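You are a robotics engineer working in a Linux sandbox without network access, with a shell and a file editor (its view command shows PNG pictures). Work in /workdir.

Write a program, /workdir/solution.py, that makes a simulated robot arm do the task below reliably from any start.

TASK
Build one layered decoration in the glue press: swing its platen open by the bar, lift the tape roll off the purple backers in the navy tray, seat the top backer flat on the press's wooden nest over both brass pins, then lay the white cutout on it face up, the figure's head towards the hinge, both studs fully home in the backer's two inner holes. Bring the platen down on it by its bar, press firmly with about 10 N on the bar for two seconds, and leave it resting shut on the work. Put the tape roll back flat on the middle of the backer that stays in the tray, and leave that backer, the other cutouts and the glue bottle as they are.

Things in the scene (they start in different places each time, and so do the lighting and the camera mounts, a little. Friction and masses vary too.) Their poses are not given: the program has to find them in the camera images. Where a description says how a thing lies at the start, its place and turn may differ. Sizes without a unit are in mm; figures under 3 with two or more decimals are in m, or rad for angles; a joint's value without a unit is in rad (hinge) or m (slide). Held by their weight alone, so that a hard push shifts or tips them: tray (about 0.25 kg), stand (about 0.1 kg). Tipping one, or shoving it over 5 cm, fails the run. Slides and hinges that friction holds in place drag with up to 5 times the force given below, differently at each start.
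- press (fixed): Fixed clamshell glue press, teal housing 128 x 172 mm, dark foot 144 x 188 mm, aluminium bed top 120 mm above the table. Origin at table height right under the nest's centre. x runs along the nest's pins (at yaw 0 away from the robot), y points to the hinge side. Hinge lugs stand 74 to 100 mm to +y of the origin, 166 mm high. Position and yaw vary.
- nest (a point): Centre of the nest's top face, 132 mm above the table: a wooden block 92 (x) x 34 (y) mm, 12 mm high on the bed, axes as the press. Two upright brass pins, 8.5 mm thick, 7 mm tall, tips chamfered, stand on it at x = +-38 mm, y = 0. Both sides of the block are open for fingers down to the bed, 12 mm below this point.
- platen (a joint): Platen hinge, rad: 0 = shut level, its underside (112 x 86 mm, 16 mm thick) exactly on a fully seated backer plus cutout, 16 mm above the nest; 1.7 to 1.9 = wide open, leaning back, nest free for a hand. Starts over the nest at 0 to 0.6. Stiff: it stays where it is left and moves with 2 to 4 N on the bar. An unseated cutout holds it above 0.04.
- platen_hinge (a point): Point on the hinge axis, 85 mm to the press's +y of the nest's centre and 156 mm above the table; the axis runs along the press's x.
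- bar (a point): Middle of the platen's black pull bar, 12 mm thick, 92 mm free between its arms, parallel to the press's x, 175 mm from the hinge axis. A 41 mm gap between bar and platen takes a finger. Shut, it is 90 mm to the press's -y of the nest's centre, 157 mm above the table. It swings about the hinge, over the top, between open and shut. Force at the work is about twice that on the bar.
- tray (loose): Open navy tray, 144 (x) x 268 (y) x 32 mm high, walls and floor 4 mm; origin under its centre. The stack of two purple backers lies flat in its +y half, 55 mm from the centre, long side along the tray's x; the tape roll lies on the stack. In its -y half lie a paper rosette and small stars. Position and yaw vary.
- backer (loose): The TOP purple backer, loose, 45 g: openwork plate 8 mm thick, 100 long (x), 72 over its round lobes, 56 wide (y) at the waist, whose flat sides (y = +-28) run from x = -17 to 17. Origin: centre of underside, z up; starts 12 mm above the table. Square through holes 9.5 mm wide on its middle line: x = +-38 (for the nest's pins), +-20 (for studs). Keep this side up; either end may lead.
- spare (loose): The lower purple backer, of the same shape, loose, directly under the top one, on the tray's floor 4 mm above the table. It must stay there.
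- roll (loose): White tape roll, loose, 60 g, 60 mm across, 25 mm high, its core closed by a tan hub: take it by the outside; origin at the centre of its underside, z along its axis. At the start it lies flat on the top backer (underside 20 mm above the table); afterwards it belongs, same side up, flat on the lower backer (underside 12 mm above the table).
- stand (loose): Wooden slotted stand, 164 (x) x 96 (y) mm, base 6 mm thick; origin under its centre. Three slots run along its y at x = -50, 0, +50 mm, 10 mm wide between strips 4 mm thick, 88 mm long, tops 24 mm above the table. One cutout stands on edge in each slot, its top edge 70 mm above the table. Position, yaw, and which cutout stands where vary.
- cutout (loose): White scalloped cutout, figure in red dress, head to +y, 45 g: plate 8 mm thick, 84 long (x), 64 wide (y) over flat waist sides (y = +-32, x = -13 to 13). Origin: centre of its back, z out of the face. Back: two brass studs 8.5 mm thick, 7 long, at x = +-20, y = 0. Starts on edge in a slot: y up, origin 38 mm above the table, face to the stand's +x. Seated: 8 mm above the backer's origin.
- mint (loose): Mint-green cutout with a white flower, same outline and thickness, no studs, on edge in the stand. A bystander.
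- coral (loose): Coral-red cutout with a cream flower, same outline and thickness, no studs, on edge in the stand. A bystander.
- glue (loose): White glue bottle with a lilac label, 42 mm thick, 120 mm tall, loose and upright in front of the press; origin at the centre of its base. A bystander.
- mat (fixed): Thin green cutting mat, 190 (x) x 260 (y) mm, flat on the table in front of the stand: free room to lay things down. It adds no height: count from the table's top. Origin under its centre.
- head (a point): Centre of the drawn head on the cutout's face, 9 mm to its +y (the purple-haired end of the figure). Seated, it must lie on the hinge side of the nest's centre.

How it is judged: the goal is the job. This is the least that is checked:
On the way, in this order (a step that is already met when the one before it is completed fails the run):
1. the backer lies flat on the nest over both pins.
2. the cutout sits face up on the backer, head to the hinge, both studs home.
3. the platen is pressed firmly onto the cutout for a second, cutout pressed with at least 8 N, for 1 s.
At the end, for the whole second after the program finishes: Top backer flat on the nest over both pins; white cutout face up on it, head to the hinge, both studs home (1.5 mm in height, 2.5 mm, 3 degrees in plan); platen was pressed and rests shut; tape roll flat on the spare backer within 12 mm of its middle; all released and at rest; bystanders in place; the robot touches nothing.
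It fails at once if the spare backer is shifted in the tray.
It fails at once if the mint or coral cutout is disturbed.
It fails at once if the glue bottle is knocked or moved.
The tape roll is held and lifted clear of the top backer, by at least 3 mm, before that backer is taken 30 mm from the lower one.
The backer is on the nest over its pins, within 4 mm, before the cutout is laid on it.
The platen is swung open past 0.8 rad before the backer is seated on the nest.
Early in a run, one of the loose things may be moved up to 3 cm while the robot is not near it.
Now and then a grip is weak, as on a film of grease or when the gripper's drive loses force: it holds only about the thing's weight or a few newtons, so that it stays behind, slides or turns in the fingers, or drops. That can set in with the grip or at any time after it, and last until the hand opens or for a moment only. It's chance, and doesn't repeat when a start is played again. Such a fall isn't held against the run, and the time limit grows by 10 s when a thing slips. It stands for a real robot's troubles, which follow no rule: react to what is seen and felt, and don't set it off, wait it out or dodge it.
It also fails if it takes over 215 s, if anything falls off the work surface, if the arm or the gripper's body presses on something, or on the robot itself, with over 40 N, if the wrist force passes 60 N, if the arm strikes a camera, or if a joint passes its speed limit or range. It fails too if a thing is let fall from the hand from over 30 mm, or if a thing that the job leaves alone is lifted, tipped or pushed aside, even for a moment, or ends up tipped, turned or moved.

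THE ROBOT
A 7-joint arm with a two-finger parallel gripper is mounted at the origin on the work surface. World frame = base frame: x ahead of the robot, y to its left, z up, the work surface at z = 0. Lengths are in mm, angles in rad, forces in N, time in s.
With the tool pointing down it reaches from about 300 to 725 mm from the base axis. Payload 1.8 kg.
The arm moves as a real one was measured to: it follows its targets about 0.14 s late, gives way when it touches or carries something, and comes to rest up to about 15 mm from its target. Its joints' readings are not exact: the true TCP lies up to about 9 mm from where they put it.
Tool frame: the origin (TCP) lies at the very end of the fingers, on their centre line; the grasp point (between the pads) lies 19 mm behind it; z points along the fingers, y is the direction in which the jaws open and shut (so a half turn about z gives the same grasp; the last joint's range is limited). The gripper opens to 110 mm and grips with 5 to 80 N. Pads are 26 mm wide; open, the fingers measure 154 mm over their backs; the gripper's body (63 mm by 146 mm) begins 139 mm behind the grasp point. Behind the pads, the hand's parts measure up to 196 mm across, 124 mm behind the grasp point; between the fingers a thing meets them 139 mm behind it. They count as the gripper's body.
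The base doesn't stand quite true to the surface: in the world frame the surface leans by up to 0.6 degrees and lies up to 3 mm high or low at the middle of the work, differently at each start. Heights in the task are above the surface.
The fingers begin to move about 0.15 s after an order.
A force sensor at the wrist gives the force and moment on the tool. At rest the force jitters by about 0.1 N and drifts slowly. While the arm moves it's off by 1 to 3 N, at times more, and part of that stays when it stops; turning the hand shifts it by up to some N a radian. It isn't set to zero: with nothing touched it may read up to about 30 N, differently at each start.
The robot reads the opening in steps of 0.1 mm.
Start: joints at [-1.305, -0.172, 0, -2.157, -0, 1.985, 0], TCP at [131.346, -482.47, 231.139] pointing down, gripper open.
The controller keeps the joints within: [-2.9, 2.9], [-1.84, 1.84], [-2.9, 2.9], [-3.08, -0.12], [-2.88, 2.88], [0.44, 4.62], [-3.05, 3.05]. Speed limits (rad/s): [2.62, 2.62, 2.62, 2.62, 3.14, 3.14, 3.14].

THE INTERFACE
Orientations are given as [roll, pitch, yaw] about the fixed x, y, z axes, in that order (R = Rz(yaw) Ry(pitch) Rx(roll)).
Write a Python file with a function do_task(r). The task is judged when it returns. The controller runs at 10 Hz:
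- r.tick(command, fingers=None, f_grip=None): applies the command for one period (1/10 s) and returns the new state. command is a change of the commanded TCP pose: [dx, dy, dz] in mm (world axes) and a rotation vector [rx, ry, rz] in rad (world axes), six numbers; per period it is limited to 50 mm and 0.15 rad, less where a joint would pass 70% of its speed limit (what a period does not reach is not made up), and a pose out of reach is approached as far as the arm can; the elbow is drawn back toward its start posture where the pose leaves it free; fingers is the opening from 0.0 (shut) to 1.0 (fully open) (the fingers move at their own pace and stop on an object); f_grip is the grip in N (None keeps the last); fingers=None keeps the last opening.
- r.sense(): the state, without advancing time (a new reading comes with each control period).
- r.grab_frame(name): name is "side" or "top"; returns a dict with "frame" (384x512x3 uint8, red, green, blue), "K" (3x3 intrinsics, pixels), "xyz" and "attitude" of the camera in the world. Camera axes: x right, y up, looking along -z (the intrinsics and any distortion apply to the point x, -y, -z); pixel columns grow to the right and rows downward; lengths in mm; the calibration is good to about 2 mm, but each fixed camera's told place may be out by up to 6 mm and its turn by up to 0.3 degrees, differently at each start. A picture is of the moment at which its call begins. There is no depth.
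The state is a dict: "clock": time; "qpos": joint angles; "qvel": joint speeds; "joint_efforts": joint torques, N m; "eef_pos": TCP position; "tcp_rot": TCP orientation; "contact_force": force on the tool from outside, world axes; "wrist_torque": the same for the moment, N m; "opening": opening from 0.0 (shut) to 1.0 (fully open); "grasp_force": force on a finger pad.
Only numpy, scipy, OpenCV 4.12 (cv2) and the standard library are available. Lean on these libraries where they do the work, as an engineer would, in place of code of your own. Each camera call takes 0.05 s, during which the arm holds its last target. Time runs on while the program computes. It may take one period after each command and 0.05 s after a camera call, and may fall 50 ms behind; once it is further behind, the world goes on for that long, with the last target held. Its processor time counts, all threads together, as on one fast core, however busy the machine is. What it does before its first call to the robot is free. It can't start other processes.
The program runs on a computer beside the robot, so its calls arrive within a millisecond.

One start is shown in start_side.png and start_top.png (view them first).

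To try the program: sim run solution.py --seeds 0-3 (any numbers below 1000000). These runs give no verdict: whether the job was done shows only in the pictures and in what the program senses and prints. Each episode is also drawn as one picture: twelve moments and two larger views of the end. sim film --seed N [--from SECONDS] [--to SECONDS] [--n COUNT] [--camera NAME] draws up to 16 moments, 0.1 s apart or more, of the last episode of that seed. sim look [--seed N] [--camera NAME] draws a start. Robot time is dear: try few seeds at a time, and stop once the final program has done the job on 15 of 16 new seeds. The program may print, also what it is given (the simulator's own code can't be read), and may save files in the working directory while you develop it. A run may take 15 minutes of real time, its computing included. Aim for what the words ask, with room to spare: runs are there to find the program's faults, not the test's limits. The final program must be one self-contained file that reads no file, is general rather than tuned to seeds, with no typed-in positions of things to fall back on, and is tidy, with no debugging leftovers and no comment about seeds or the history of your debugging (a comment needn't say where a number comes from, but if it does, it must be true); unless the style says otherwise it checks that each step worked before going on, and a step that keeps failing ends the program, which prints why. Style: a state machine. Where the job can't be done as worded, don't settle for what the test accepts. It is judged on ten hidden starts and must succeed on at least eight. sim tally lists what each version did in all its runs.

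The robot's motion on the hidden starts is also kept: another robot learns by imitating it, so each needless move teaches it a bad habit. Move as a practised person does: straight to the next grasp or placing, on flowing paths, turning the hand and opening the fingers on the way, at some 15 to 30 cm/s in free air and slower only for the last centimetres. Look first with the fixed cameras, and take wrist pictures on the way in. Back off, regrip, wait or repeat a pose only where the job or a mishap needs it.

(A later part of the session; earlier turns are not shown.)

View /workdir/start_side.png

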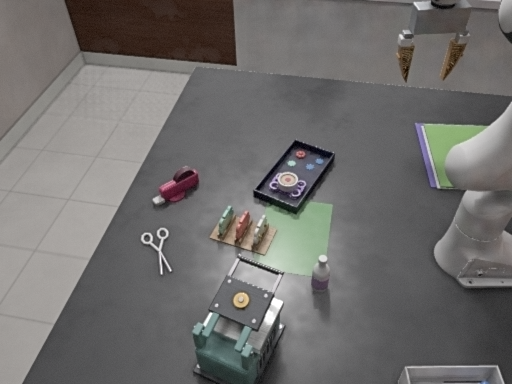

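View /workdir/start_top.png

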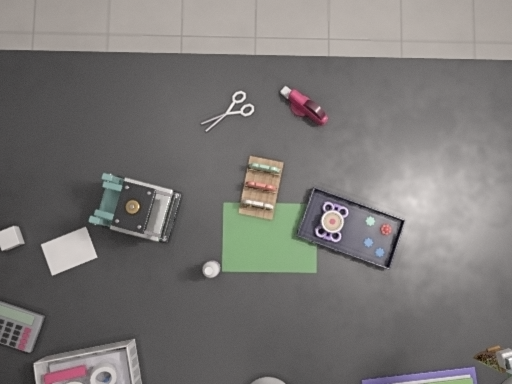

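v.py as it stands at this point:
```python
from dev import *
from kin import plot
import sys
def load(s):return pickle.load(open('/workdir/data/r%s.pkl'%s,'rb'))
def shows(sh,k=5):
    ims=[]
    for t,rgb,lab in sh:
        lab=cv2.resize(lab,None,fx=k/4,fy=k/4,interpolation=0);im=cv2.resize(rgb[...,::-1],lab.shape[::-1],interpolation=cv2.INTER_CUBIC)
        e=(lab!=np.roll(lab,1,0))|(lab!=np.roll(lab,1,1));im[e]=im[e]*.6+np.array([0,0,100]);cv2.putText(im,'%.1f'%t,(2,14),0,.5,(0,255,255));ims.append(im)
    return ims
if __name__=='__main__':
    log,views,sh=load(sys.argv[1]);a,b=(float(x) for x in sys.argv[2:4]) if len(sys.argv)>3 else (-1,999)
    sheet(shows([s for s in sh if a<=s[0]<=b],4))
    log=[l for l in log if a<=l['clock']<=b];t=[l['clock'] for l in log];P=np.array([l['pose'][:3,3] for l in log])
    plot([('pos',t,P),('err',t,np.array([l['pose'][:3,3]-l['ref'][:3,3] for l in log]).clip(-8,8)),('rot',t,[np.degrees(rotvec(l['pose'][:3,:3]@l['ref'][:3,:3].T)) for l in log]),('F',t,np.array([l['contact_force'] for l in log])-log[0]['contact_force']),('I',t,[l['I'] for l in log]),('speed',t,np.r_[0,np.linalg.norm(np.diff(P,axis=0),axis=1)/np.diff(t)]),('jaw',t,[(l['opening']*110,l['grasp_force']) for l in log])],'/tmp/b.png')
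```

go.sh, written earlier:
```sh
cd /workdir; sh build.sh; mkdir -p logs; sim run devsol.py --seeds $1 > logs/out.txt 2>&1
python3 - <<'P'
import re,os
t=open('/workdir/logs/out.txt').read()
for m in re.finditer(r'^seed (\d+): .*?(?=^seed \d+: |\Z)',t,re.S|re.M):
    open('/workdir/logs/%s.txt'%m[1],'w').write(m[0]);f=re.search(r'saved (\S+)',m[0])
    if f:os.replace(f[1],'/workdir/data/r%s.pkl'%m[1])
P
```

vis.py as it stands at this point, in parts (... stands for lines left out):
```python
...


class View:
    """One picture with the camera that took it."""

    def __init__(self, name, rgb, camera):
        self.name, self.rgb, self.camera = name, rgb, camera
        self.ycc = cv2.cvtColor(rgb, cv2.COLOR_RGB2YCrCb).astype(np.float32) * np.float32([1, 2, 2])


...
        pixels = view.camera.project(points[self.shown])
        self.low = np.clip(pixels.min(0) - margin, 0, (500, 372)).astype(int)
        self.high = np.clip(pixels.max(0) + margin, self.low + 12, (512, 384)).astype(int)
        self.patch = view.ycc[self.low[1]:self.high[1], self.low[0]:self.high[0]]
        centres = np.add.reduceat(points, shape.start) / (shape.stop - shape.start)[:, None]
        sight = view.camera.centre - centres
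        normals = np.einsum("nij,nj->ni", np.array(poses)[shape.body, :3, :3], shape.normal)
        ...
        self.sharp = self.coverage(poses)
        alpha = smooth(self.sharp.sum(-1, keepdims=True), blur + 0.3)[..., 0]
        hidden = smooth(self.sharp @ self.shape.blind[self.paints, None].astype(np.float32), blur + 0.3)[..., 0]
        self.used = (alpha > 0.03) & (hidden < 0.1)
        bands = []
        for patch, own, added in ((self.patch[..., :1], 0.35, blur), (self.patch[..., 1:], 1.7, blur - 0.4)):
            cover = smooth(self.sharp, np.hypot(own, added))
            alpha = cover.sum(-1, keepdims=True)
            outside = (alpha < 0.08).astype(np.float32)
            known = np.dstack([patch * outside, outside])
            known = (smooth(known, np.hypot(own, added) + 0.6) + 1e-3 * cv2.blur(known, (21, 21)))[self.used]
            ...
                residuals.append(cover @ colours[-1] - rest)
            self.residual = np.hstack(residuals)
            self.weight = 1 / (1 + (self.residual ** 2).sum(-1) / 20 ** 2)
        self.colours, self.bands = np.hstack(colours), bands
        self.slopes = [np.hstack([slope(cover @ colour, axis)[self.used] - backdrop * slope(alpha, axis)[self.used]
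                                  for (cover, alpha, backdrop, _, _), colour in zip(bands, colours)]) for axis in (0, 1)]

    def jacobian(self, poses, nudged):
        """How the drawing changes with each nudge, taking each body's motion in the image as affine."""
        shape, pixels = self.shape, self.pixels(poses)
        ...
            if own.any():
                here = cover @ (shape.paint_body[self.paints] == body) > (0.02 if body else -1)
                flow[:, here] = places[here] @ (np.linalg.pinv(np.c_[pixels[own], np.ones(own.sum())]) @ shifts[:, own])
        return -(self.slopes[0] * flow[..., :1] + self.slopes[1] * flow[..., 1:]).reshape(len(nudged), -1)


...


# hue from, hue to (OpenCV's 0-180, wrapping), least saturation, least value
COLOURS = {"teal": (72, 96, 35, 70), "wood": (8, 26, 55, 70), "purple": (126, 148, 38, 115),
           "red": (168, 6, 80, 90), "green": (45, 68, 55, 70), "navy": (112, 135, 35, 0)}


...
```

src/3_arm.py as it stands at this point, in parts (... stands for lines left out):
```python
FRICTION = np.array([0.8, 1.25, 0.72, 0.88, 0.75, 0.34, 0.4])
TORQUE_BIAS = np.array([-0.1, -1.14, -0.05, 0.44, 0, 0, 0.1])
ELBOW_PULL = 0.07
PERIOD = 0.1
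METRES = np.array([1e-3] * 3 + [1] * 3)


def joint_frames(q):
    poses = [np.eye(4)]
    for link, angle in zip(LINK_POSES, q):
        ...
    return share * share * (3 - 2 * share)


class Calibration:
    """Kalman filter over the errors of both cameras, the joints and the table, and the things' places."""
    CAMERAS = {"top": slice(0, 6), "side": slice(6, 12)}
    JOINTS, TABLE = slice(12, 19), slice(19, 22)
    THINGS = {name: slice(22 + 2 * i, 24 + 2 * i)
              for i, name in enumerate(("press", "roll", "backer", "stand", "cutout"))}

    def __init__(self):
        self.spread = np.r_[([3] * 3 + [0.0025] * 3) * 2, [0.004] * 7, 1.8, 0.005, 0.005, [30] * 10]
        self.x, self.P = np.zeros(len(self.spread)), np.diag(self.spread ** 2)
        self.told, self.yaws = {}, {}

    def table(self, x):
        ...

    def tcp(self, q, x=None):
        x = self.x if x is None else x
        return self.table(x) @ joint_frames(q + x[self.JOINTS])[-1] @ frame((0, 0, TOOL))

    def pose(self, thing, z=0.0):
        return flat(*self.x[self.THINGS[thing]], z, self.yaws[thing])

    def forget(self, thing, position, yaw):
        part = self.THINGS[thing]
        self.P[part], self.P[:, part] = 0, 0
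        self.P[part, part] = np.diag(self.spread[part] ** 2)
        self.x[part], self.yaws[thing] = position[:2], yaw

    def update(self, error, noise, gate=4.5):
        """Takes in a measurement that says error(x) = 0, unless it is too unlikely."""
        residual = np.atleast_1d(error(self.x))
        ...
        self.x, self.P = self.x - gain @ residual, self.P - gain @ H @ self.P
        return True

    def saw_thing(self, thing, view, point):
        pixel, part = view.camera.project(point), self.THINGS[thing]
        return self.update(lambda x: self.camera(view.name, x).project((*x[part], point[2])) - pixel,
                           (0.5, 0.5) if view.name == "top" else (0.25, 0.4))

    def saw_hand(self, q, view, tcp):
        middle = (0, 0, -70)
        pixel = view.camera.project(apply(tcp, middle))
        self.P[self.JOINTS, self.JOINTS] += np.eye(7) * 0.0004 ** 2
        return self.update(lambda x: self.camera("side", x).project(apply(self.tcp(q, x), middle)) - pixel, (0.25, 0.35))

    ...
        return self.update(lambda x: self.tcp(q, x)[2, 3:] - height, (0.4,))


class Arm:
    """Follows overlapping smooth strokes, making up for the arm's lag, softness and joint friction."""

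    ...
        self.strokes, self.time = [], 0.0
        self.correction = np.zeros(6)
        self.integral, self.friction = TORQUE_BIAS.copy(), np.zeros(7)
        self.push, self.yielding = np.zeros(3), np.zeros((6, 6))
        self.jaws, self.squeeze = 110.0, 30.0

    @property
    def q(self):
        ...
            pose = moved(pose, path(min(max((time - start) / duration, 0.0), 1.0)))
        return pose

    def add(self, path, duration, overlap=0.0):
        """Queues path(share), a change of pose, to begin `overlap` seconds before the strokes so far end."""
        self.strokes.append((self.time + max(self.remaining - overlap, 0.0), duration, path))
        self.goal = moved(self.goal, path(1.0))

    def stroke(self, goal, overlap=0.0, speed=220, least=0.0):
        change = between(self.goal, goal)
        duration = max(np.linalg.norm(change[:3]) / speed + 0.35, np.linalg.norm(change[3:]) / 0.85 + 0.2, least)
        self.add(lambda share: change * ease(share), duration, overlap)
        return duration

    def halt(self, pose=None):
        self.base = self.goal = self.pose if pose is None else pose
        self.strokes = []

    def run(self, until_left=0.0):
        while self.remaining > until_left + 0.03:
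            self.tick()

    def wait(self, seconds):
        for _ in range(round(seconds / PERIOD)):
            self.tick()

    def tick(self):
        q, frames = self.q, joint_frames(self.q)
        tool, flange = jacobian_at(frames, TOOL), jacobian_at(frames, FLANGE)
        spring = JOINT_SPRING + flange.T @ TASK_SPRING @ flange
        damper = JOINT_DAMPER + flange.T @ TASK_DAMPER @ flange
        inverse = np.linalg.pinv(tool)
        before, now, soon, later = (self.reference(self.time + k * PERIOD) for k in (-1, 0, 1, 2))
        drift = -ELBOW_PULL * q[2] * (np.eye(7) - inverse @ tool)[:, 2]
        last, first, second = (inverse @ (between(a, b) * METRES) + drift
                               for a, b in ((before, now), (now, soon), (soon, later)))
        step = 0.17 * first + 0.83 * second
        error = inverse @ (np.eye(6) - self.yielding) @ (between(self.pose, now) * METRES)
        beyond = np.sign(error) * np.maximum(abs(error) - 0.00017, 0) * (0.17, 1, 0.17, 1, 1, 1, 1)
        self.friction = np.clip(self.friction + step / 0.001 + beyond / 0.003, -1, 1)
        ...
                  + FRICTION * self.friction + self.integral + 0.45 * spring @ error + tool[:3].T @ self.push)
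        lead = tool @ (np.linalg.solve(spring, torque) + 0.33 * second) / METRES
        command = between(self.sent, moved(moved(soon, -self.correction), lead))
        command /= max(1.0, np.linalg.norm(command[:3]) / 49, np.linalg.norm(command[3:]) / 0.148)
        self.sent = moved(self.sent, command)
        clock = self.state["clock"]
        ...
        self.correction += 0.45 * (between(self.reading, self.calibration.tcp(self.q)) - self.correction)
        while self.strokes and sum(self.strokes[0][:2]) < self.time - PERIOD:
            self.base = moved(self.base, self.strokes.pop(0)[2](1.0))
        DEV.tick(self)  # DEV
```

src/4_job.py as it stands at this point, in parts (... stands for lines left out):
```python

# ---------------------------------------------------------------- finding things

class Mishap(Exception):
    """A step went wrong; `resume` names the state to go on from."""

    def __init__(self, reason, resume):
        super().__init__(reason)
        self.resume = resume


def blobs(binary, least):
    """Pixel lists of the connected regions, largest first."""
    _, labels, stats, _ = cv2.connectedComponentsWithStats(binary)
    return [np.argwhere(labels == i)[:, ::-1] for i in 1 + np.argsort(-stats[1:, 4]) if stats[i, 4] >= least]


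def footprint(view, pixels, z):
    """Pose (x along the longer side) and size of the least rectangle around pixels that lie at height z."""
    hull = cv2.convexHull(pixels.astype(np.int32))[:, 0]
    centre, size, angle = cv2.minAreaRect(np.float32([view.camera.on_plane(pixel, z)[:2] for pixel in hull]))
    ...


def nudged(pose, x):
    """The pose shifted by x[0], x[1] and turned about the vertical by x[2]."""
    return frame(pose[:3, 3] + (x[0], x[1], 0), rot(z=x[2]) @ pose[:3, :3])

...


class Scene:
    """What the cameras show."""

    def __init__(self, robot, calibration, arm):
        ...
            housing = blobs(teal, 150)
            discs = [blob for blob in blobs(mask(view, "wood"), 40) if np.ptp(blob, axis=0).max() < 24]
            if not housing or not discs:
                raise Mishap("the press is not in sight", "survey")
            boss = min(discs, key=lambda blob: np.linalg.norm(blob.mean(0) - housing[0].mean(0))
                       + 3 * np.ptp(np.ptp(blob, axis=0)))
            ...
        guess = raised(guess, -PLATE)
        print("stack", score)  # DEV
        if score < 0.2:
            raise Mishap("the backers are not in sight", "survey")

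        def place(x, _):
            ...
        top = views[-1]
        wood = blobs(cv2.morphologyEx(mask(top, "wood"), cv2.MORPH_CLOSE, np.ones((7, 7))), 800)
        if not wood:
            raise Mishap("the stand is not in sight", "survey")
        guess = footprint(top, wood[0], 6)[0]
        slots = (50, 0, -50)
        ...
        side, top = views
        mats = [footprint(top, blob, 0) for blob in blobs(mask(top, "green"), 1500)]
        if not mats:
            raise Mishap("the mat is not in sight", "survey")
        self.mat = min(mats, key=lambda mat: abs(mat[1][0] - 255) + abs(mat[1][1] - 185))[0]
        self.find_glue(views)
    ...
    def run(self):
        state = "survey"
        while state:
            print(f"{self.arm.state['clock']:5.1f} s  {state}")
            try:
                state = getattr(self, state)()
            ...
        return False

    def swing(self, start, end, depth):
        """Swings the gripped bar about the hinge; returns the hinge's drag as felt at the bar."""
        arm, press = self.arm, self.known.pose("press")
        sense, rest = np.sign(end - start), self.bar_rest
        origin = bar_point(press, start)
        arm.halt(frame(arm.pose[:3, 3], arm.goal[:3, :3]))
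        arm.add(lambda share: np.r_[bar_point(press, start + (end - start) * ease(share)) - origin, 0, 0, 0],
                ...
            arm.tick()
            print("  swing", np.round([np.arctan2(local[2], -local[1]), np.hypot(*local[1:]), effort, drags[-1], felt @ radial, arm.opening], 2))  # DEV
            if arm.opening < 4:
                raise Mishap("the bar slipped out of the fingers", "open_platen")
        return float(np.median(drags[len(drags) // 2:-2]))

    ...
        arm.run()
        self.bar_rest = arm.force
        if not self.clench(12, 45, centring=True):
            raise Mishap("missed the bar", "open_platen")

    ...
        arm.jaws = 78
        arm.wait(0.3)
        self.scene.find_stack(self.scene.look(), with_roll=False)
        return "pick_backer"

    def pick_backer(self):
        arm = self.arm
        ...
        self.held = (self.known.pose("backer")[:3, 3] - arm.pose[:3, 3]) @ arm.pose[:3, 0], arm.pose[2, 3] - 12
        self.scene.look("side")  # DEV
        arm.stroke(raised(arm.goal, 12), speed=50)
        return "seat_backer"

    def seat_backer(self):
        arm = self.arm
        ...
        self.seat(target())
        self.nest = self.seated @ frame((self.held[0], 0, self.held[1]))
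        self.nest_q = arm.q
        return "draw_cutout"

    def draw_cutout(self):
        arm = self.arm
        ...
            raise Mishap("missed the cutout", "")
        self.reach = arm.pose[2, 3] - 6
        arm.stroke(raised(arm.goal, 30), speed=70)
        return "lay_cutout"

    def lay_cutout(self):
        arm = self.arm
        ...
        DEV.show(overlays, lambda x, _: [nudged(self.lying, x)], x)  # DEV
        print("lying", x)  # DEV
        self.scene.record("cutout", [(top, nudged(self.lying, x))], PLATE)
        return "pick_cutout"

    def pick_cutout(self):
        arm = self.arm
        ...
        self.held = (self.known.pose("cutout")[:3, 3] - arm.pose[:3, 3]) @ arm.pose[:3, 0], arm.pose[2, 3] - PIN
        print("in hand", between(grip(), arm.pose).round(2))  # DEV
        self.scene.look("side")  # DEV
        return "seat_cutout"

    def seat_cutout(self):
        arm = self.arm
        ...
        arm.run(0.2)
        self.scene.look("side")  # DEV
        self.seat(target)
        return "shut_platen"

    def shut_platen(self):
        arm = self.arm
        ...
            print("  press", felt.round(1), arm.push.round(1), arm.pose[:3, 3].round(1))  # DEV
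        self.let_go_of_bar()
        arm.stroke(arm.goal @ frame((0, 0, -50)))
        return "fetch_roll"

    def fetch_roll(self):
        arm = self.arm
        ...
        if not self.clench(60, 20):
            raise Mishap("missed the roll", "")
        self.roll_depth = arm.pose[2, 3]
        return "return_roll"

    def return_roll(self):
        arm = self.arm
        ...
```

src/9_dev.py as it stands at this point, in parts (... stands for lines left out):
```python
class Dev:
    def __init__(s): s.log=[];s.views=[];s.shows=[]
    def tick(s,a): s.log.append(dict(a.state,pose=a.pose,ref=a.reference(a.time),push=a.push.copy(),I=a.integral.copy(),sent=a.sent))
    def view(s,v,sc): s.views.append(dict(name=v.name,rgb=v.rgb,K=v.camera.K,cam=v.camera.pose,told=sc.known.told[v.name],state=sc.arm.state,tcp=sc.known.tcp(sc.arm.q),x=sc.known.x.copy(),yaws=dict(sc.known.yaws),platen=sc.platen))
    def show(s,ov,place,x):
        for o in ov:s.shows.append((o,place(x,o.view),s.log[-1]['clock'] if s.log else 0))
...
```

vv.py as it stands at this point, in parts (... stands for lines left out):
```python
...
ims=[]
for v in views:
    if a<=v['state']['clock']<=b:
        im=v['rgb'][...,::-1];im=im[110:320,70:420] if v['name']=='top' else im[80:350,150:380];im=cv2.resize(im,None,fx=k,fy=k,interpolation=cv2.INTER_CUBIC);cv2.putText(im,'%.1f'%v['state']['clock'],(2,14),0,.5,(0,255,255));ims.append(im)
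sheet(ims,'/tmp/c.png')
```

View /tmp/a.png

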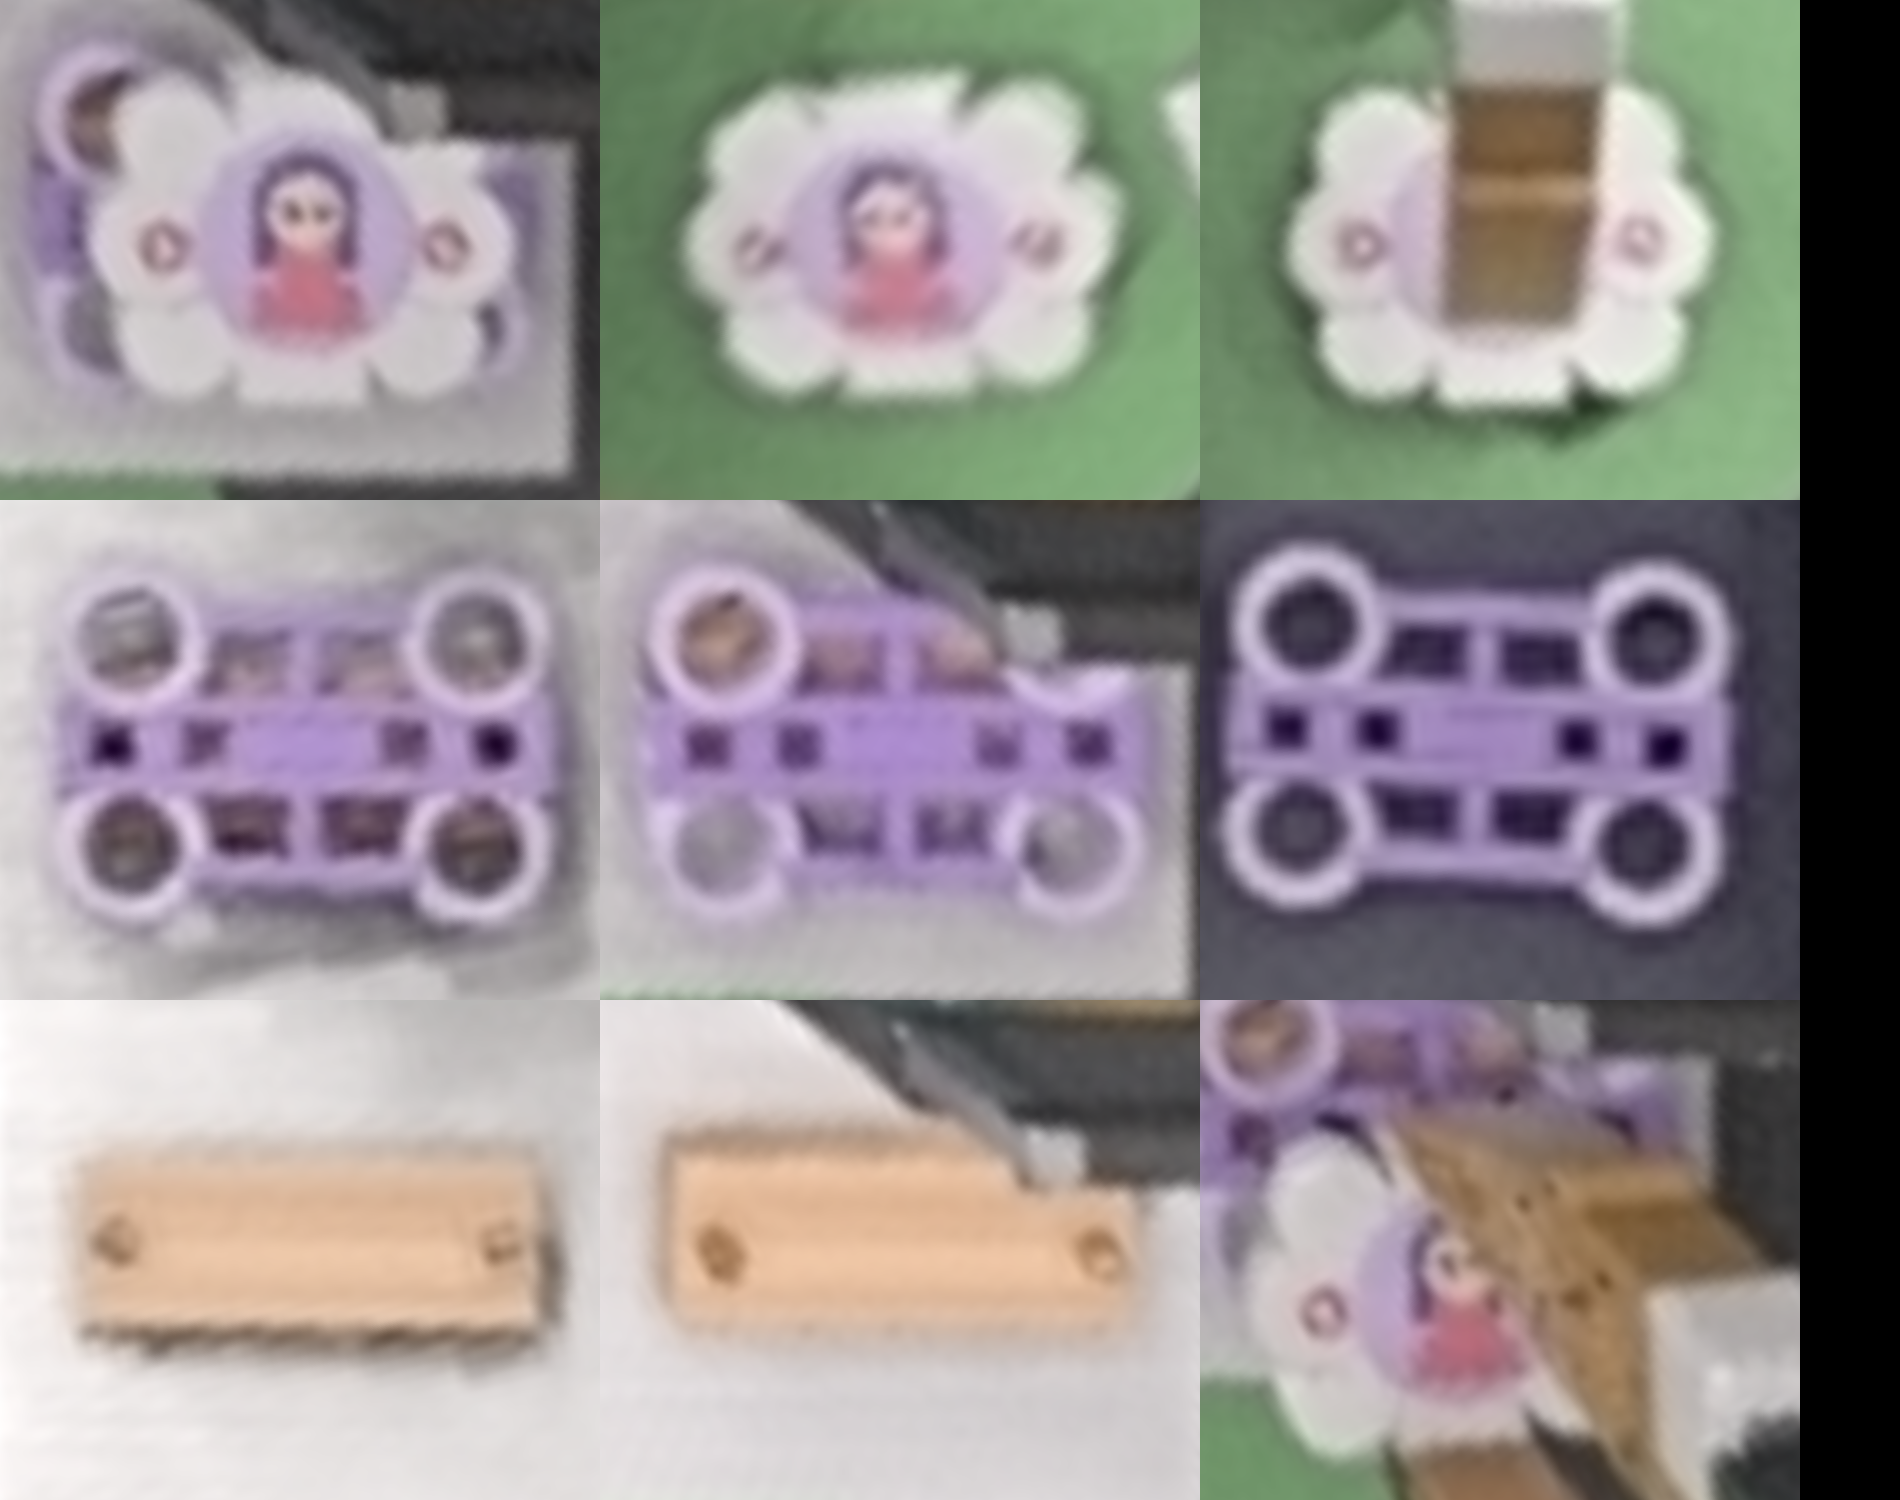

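```bash
cd /workdir; python3 - <<'E'
# ---- vision core
s=open('src/1_vis.py').read()
s=s.replace('''    """One picture with the camera that took it."""

    def __init__(self, name, rgb, camera):
        self.name, self.rgb, self.camera = name, rgb, camera
''','''    """One picture with the camera that took it, and masks of what the arm and the platen hide in it."""

    def __init__(self, name, rgb, camera):
        self.name, self.rgb, self.camera = name, rgb, camera
        self.screens = {}
''')
s=s.replace('''    def __init__(self):
        self.points, self.faces, self.paints = [], [], {}
''','''    def __init__(self, screened_by=("arm", "platen")):
        self.points, self.faces, self.paints, self.screened_by = [], [], {}, screened_by
''')
s=s.replace('''        self.patch = view.ycc[self.low[1]:self.high[1], self.low[0]:self.high[0]]
''','''        window = np.s_[self.low[1]:self.high[1], self.low[0]:self.high[0]]
        self.patch = view.ycc[window]
        self.clear = np.ones((*self.patch.shape[:2], 1), np.float32)
        for name in shape.screened_by:
            if name in view.screens:
                self.clear[view.screens[name][window] > 0] = 0
''')
s=s.replace('''        self.used = (alpha > 0.03) & (hidden < 0.1)
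''','''        self.used = (alpha > 0.03) & (hidden < 0.1)
        area = self.used.sum()
        self.used &= self.clear[..., 0] > 0
        self.visible = self.used.sum() / max(area, 1)
''')
s=s.replace("outside = (alpha < 0.08).astype(np.float32)","outside = (alpha < 0.08) * self.clear")
s=s.replace('''        self.colours, self.bands = np.hstack(colours), bands
''','''        self.colours, self.bands = np.hstack(colours), bands
        bare = np.hstack([rest - backdrop * alpha[self.used] for _, alpha, backdrop, rest, _ in bands])
        self.match = 1 - (np.abs(self.residual).sum() + 50) / (np.abs(bare).sum() + 50)
''')
s=s.replace('''    def jacobian(self, poses, nudged):''','''        return self

    def tint(self, paint):
        """Brightness, redness and blueness found for a paint's upward faces."""
        index = self.shape.paints[paint, 1, 0]
        return self.colours[np.argmin(abs(self.paints - index))] - (0, 256, 256)

    def jacobian(self, poses, nudged):''').replace("for axis in (0, 1)]\n\n        return self","for axis in (0, 1)]\n        return self")
s=s.replace(".reshape(len(nudged), -1)",".reshape(len(nudged), 3 * len(places))")
s=s.replace('"teal": (72, 96, 35, 70), "wood": (8, 26, 55, 70), "purple": (126, 148, 38, 115),\n           "red": (168, 6, 80, 90), "green": (45, 68, 55, 70), "navy": (112, 135, 35, 0)}','"teal": (72, 96, 35, 70), "wood": (8, 26, 55, 70), "red": (168, 6, 70, 90), "green": (45, 68, 55, 70)}')
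open('src/1_vis.py','w').write(s);open('vis.py','w').write(s)

# ---- arm
s=open('src/3_arm.py').read()
a=s.index("def ease(");b=s.index("class Calibration")
s=s[:a]+'''def ease(share, ramp):
    """Progress along a stroke that speeds up over its first `ramp` share and slows over its last."""
    if share > 0.5:
        return 1 - ease(1 - share, ramp)
    covered = (share - ramp / np.pi * np.sin(np.pi * share / ramp)) / 2 if share < ramp else share - ramp / 2
    return covered / (1 - ramp)


def timing(cruise):
    """Duration and ramp share of a stroke that would take `cruise` seconds at its top speed."""
    if cruise > RAMP:
        return cruise + RAMP, RAMP / (cruise + RAMP)
    return max(2 * np.sqrt(cruise * RAMP), 0.45), 0.5


'''+s[b:]
s=s.replace("PERIOD = 0.1\n","PERIOD, RAMP = 0.1, 0.55\nJOINT_STEP = 0.63 * PERIOD * np.array([2.62] * 4 + [3.14] * 3)\n")
s=s.replace('"stand", "cutout"))}','"spare", "stand", "cutout"))}').replace("[30] * 10]","[30] * 12]").replace("self.told, self.yaws = {}, {}","self.told, self.poses = {}, {}")
a=s.index("    def pose(self, thing");b=s.index("    def update(")
s=s[:a]+'''    def pose(self, thing):
        pose = self.poses[thing].copy()
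        pose[:2, 3] = self.x[self.THINGS[thing]]
        return pose

    def put(self, thing, pose):
        """Takes the thing to be about there, forgetting earlier sightings."""
        part = self.THINGS[thing]
        self.P[part], self.P[:, part] = 0, 0
        self.P[part, part] = np.diag(self.spread[part] ** 2)
        self.x[part], self.poses[thing] = pose[:2, 3], pose

'''+s[b:]
a=s.index("    def saw_thing");b=s.index("    def saw_hand")
s=s[:a]+'''    def saw_thing(self, thing, view, pose, height):
        pixel, part = view.camera.project(pose[:3, 3] + (0, 0, height)), self.THINGS[thing]
        return self.update(lambda x: self.camera(view.name, x).project((*x[part], pose[2, 3] + height)) - pixel,
                           (0.5, 0.5) if view.name == "top" else (0.25, 0.45))

'''+s[b:]
a=s.index("    def add(self");b=s.index("    def run(self")
s=s[:a]+'''    def add(self, path, duration, overlap=0.0):
        """Queues path(share), a change of pose, to begin `overlap` seconds before the strokes so far end."""
        self.strokes.append((self.time + max(self.remaining - overlap, 0.5 * PERIOD), duration, path))
        self.goal = moved(self.goal, path(1.0))

    def stroke(self, goal, overlap=0.0, speed=270):
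        change = between(self.goal, goal)
        duration, ramp = timing(max(np.linalg.norm(change[:3]) / speed, np.linalg.norm(change[3:]) / 1.2,
                                    np.linalg.norm(goal[:3, 2] - self.goal[:3, 2]) / 0.62))
        self.add(lambda share: change * ease(share, ramp), duration, overlap)

    def halt(self, position=None):
        """Drops the queued strokes and holds the hand's planned attitude at a position, by default the present one."""
        position = self.pose[:3, 3] if position is None else position
        self.base = self.goal = frame(position, self.reference(self.time)[:3, :3])
        self.strokes = []

    def brake(self):
        now = self.reference(self.time)
        coast = between(now, self.reference(self.time + PERIOD)) * 0.3 / PERIOD
        self.halt()
        self.push, self.yielding = np.zeros(3), RIGID
        self.strokes = [(self.time, 0.3, lambda share: coast * (share - share ** 2 / 2))]
        self.goal = moved(self.goal, coast / 2)

    def settle(self):
        self.run()
        for _ in range(5):
            if np.linalg.norm(between(self.pose, self.goal)[:3]) < 0.6:
                break
            self.tick()

'''+s[b:]
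s=s.replace("np.zeros(3), np.zeros((6, 6))","np.zeros(3), RIGID").replace("inverse @ (np.eye(6) - self.yielding) @ (between(self.pose, now) * METRES)","inverse @ (between(self.pose, now) * METRES * (1 - self.yielding))")
s=s.replace("METRES = np.array([1e-3] * 3 + [1] * 3)\n","""METRES = np.array([1e-3] * 3 + [1] * 3)
# Directions (x, y, z and the three turns) in which the arm lets itself be pushed off its path.
RIGID, SOFT, SOFT_IN_HEIGHT = np.zeros(6), np.array([1, 1, 1, 0, 0, 0]), np.array([0, 0, 1, 0, 0, 0])
""")
s=s.replace("np.linalg.norm(command[3:]) / 0.148)","np.linalg.norm(command[3:]) / 0.148,\n                       np.max(abs(inverse @ (command * METRES) + drift) / JOINT_STEP))")
s=s.replace("        self.jaws, self.squeeze = 110.0, 30.0\n","        self.jaws, self.squeeze, self.held = 110.0, 30.0, None\n")
s=s.replace("        DEV.tick(self)  # DEV\n","""        DEV.tick(self)  # DEV
        if self.held and self.opening < self.held[1] - 4:
            name, self.held = self.held[0], None
            raise Mishap(f"the {name} slipped out of the fingers", f"find_{name}")
""")
s=s.replace("class Arm:",'''class Mishap(Exception):
    """A step went wrong; `resume` names the state to go on from, or is None if there is no remedy."""

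    def __init__(self, reason, resume):
        super().__init__(reason)
        self.resume = resume


class Arm:''')
open('src/3_arm.py','w').write(s)
E
cat > src/2_models.py <<'E'


# ---------------------------------------------------------------- models of the things

HINGE = np.array([0, 85, 156])
BAR_RADIUS, NEST_TOP, BED_TOP, PIN, PLATE = 175, 132, 120, 7, 8
TRAY_FLOOR = 4
SLOTS = (50, 0, -50)
ON_EDGE = np.array([[0, 0, 1], [1, 0, 0], [0, 1, 0.0]])
DOWN = rot(x=np.pi)
FINGER = np.array([(0, 0), (0, -135), (12.5, -135), (12.5, -120), (39, -120), (34, -70), (2, 0)])


def scalloped():
    quarter = np.array([(42, 3), (39, 9), (35, 13), (36.5, 20), (33, 27), (25, 30.5), (18, 28), (14, 24), (13, 32)])
    half = np.vstack([quarter, quarter[::-1] * (-1, 1)])
    return np.vstack([half, -half])


def make_hand():
    """Bodies: the far finger, the near finger, the gripper's body."""
    shape = Shape(screened_by=("platen",))
    for body in (0, 1):
        shape.prism(FINGER, -13, 13, "finger", 2 * body, body, frame(rotation=ON_EDGE))
        shape.box(-13, 13, 35, 39, -84, -80, "rib", 2 * body + 0.2, body, wall="rib")
        shape.box(-14.3, 14.3, 12.5, 43, -145, -120, "clamp", 2 * body + 1, body)
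        shape.box(-13, 13, 12.5, 41, -158, -145, "blind", 2 * body + 1.6, body)
    shape.box(-27, 27, -74, 74, -230, -157, "blind", 5, 2)
    return shape.done()


def hand_poses(tcp, opening, camera):
    fingers = [tcp @ flat(0, 0, 0, turn) @ frame((0, opening / 2, 0)) for turn in (0, np.pi)]
    return sorted(fingers, key=lambda pose: -np.linalg.norm(pose[:3, 3] - camera.centre)) + [tcp]


def make_press():
    """Bodies: the press, the platen."""
    shape = Shape(screened_by=("arm",))
    shape.box(-62, 62, -66, 104, 60, 112, "blind", 0)
    shape.box(-61, 61, 40, 104, 112, 112, "housing", 1)
    shape.box(-67, 67, -64, 59, 112, BED_TOP, "bed", 2)
    shape.box(-46, 46, -17, 17, BED_TOP, NEST_TOP, "nest", 3)
    for side in (-1, 1):
        shape.prism(circle(side * 38, 0, 4.2, 8), NEST_TOP, NEST_TOP + PIN - 1, "pin", 3.6, wall="pin")
        shape.box(side * 46.7, side * 61.3, 74, 100, 112, 166, "lug", 4.2)
        shape.box(side * 28.3, side * 43, -42, 7, -8, 8, "arm", 4.2, 1)
        shape.box(side * 46, side * 54, -BAR_RADIUS, -128, -3, 5, "rod", 5, 1)
        for y in (-114, -56):
            shape.prism(circle(side * 42, y, 4, 8), 10, 10, "screw", 8, 1)
    shape.box(-56, 56, -128, -42, -8, 8, "platen", 6, 1)
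    shape.prism(circle(0, 0, 6, 8), -54, 54, "bar", 7, 1, frame((0, -BAR_RADIUS, 1), rot(y=np.pi / 2)), wall="bar")
    shape.prism(circle(0, -85, 16.8), 8, 13.3, "boss", 8, 1, wall="boss")
    shape.prism(circle(0, -85, 5, 8), 16, 16, "nut", 9, 1)
    return shape.done()


def platen_pose(press, angle):
    return press @ frame(HINGE, rot(x=-angle))


def bar_point(press, angle):
    return apply(platen_pose(press, angle), (0, -BAR_RADIUS, 1))


def add_backer(shape, body, layer):
    shape.box(-3, 3, -22, 22, 0, PLATE, "plate", layer, body, wall="plate")
    shape.box(-50, 50, -9.5, 9.5, 0, PLATE, "plate", layer, body, wall="plate")
    for x in (-38, -20, 20, 38):
        shape.box(x - 4.7, x + 4.7, -4.7, 4.7, PLATE, PLATE, "hole", layer + 0.2, body)
    for side in (-1, 1):
        shape.box(-21, 21, side * 22, side * 28, 0, PLATE, "plate", layer, body, wall="plate")
        for end in (-1, 1):
            shape.prism(circle(end * 34.5, side * 21, 15.5, 12), 0, PLATE, "lobe", layer + 0.1, body, wall="lobe",
                        hole=circle(end * 34.5, side * 21, 9.7, 10))


def add_roll(shape, body, layer):
    shape.prism(circle(0, 0, 30.2, 20), 0, 25, "roll", layer, body, wall="roll")
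    shape.prism(circle(0, 0, 24.8, 20), 25, 25, "hub", layer + 1, body)
    shape.prism(circle(0, 0, 7.7), 25, 25, "dot", layer + 2, body)


def make_pile(*parts):
    """One body for each part, listed from the top down."""
    shape = Shape()
    for body, add in enumerate(parts):
        add(shape, body, -4 * body)
    return shape.done()


def make_stand():
    shape = Shape()
    shape.box(-82, 82, -48, 48, 0, 6, "wood", 0)
    for slot, x in enumerate(SLOTS):
        shape.box(x + 5, x + 9, -44, 44, 6, 24, "wood", 3 * slot + 1)
        shape.prism(scalloped(), 0, PLATE, f"face {slot}", 3 * slot + 2, 0, frame((x - 4, 0, 38), ON_EDGE),
                    wall=f"rim {slot}")
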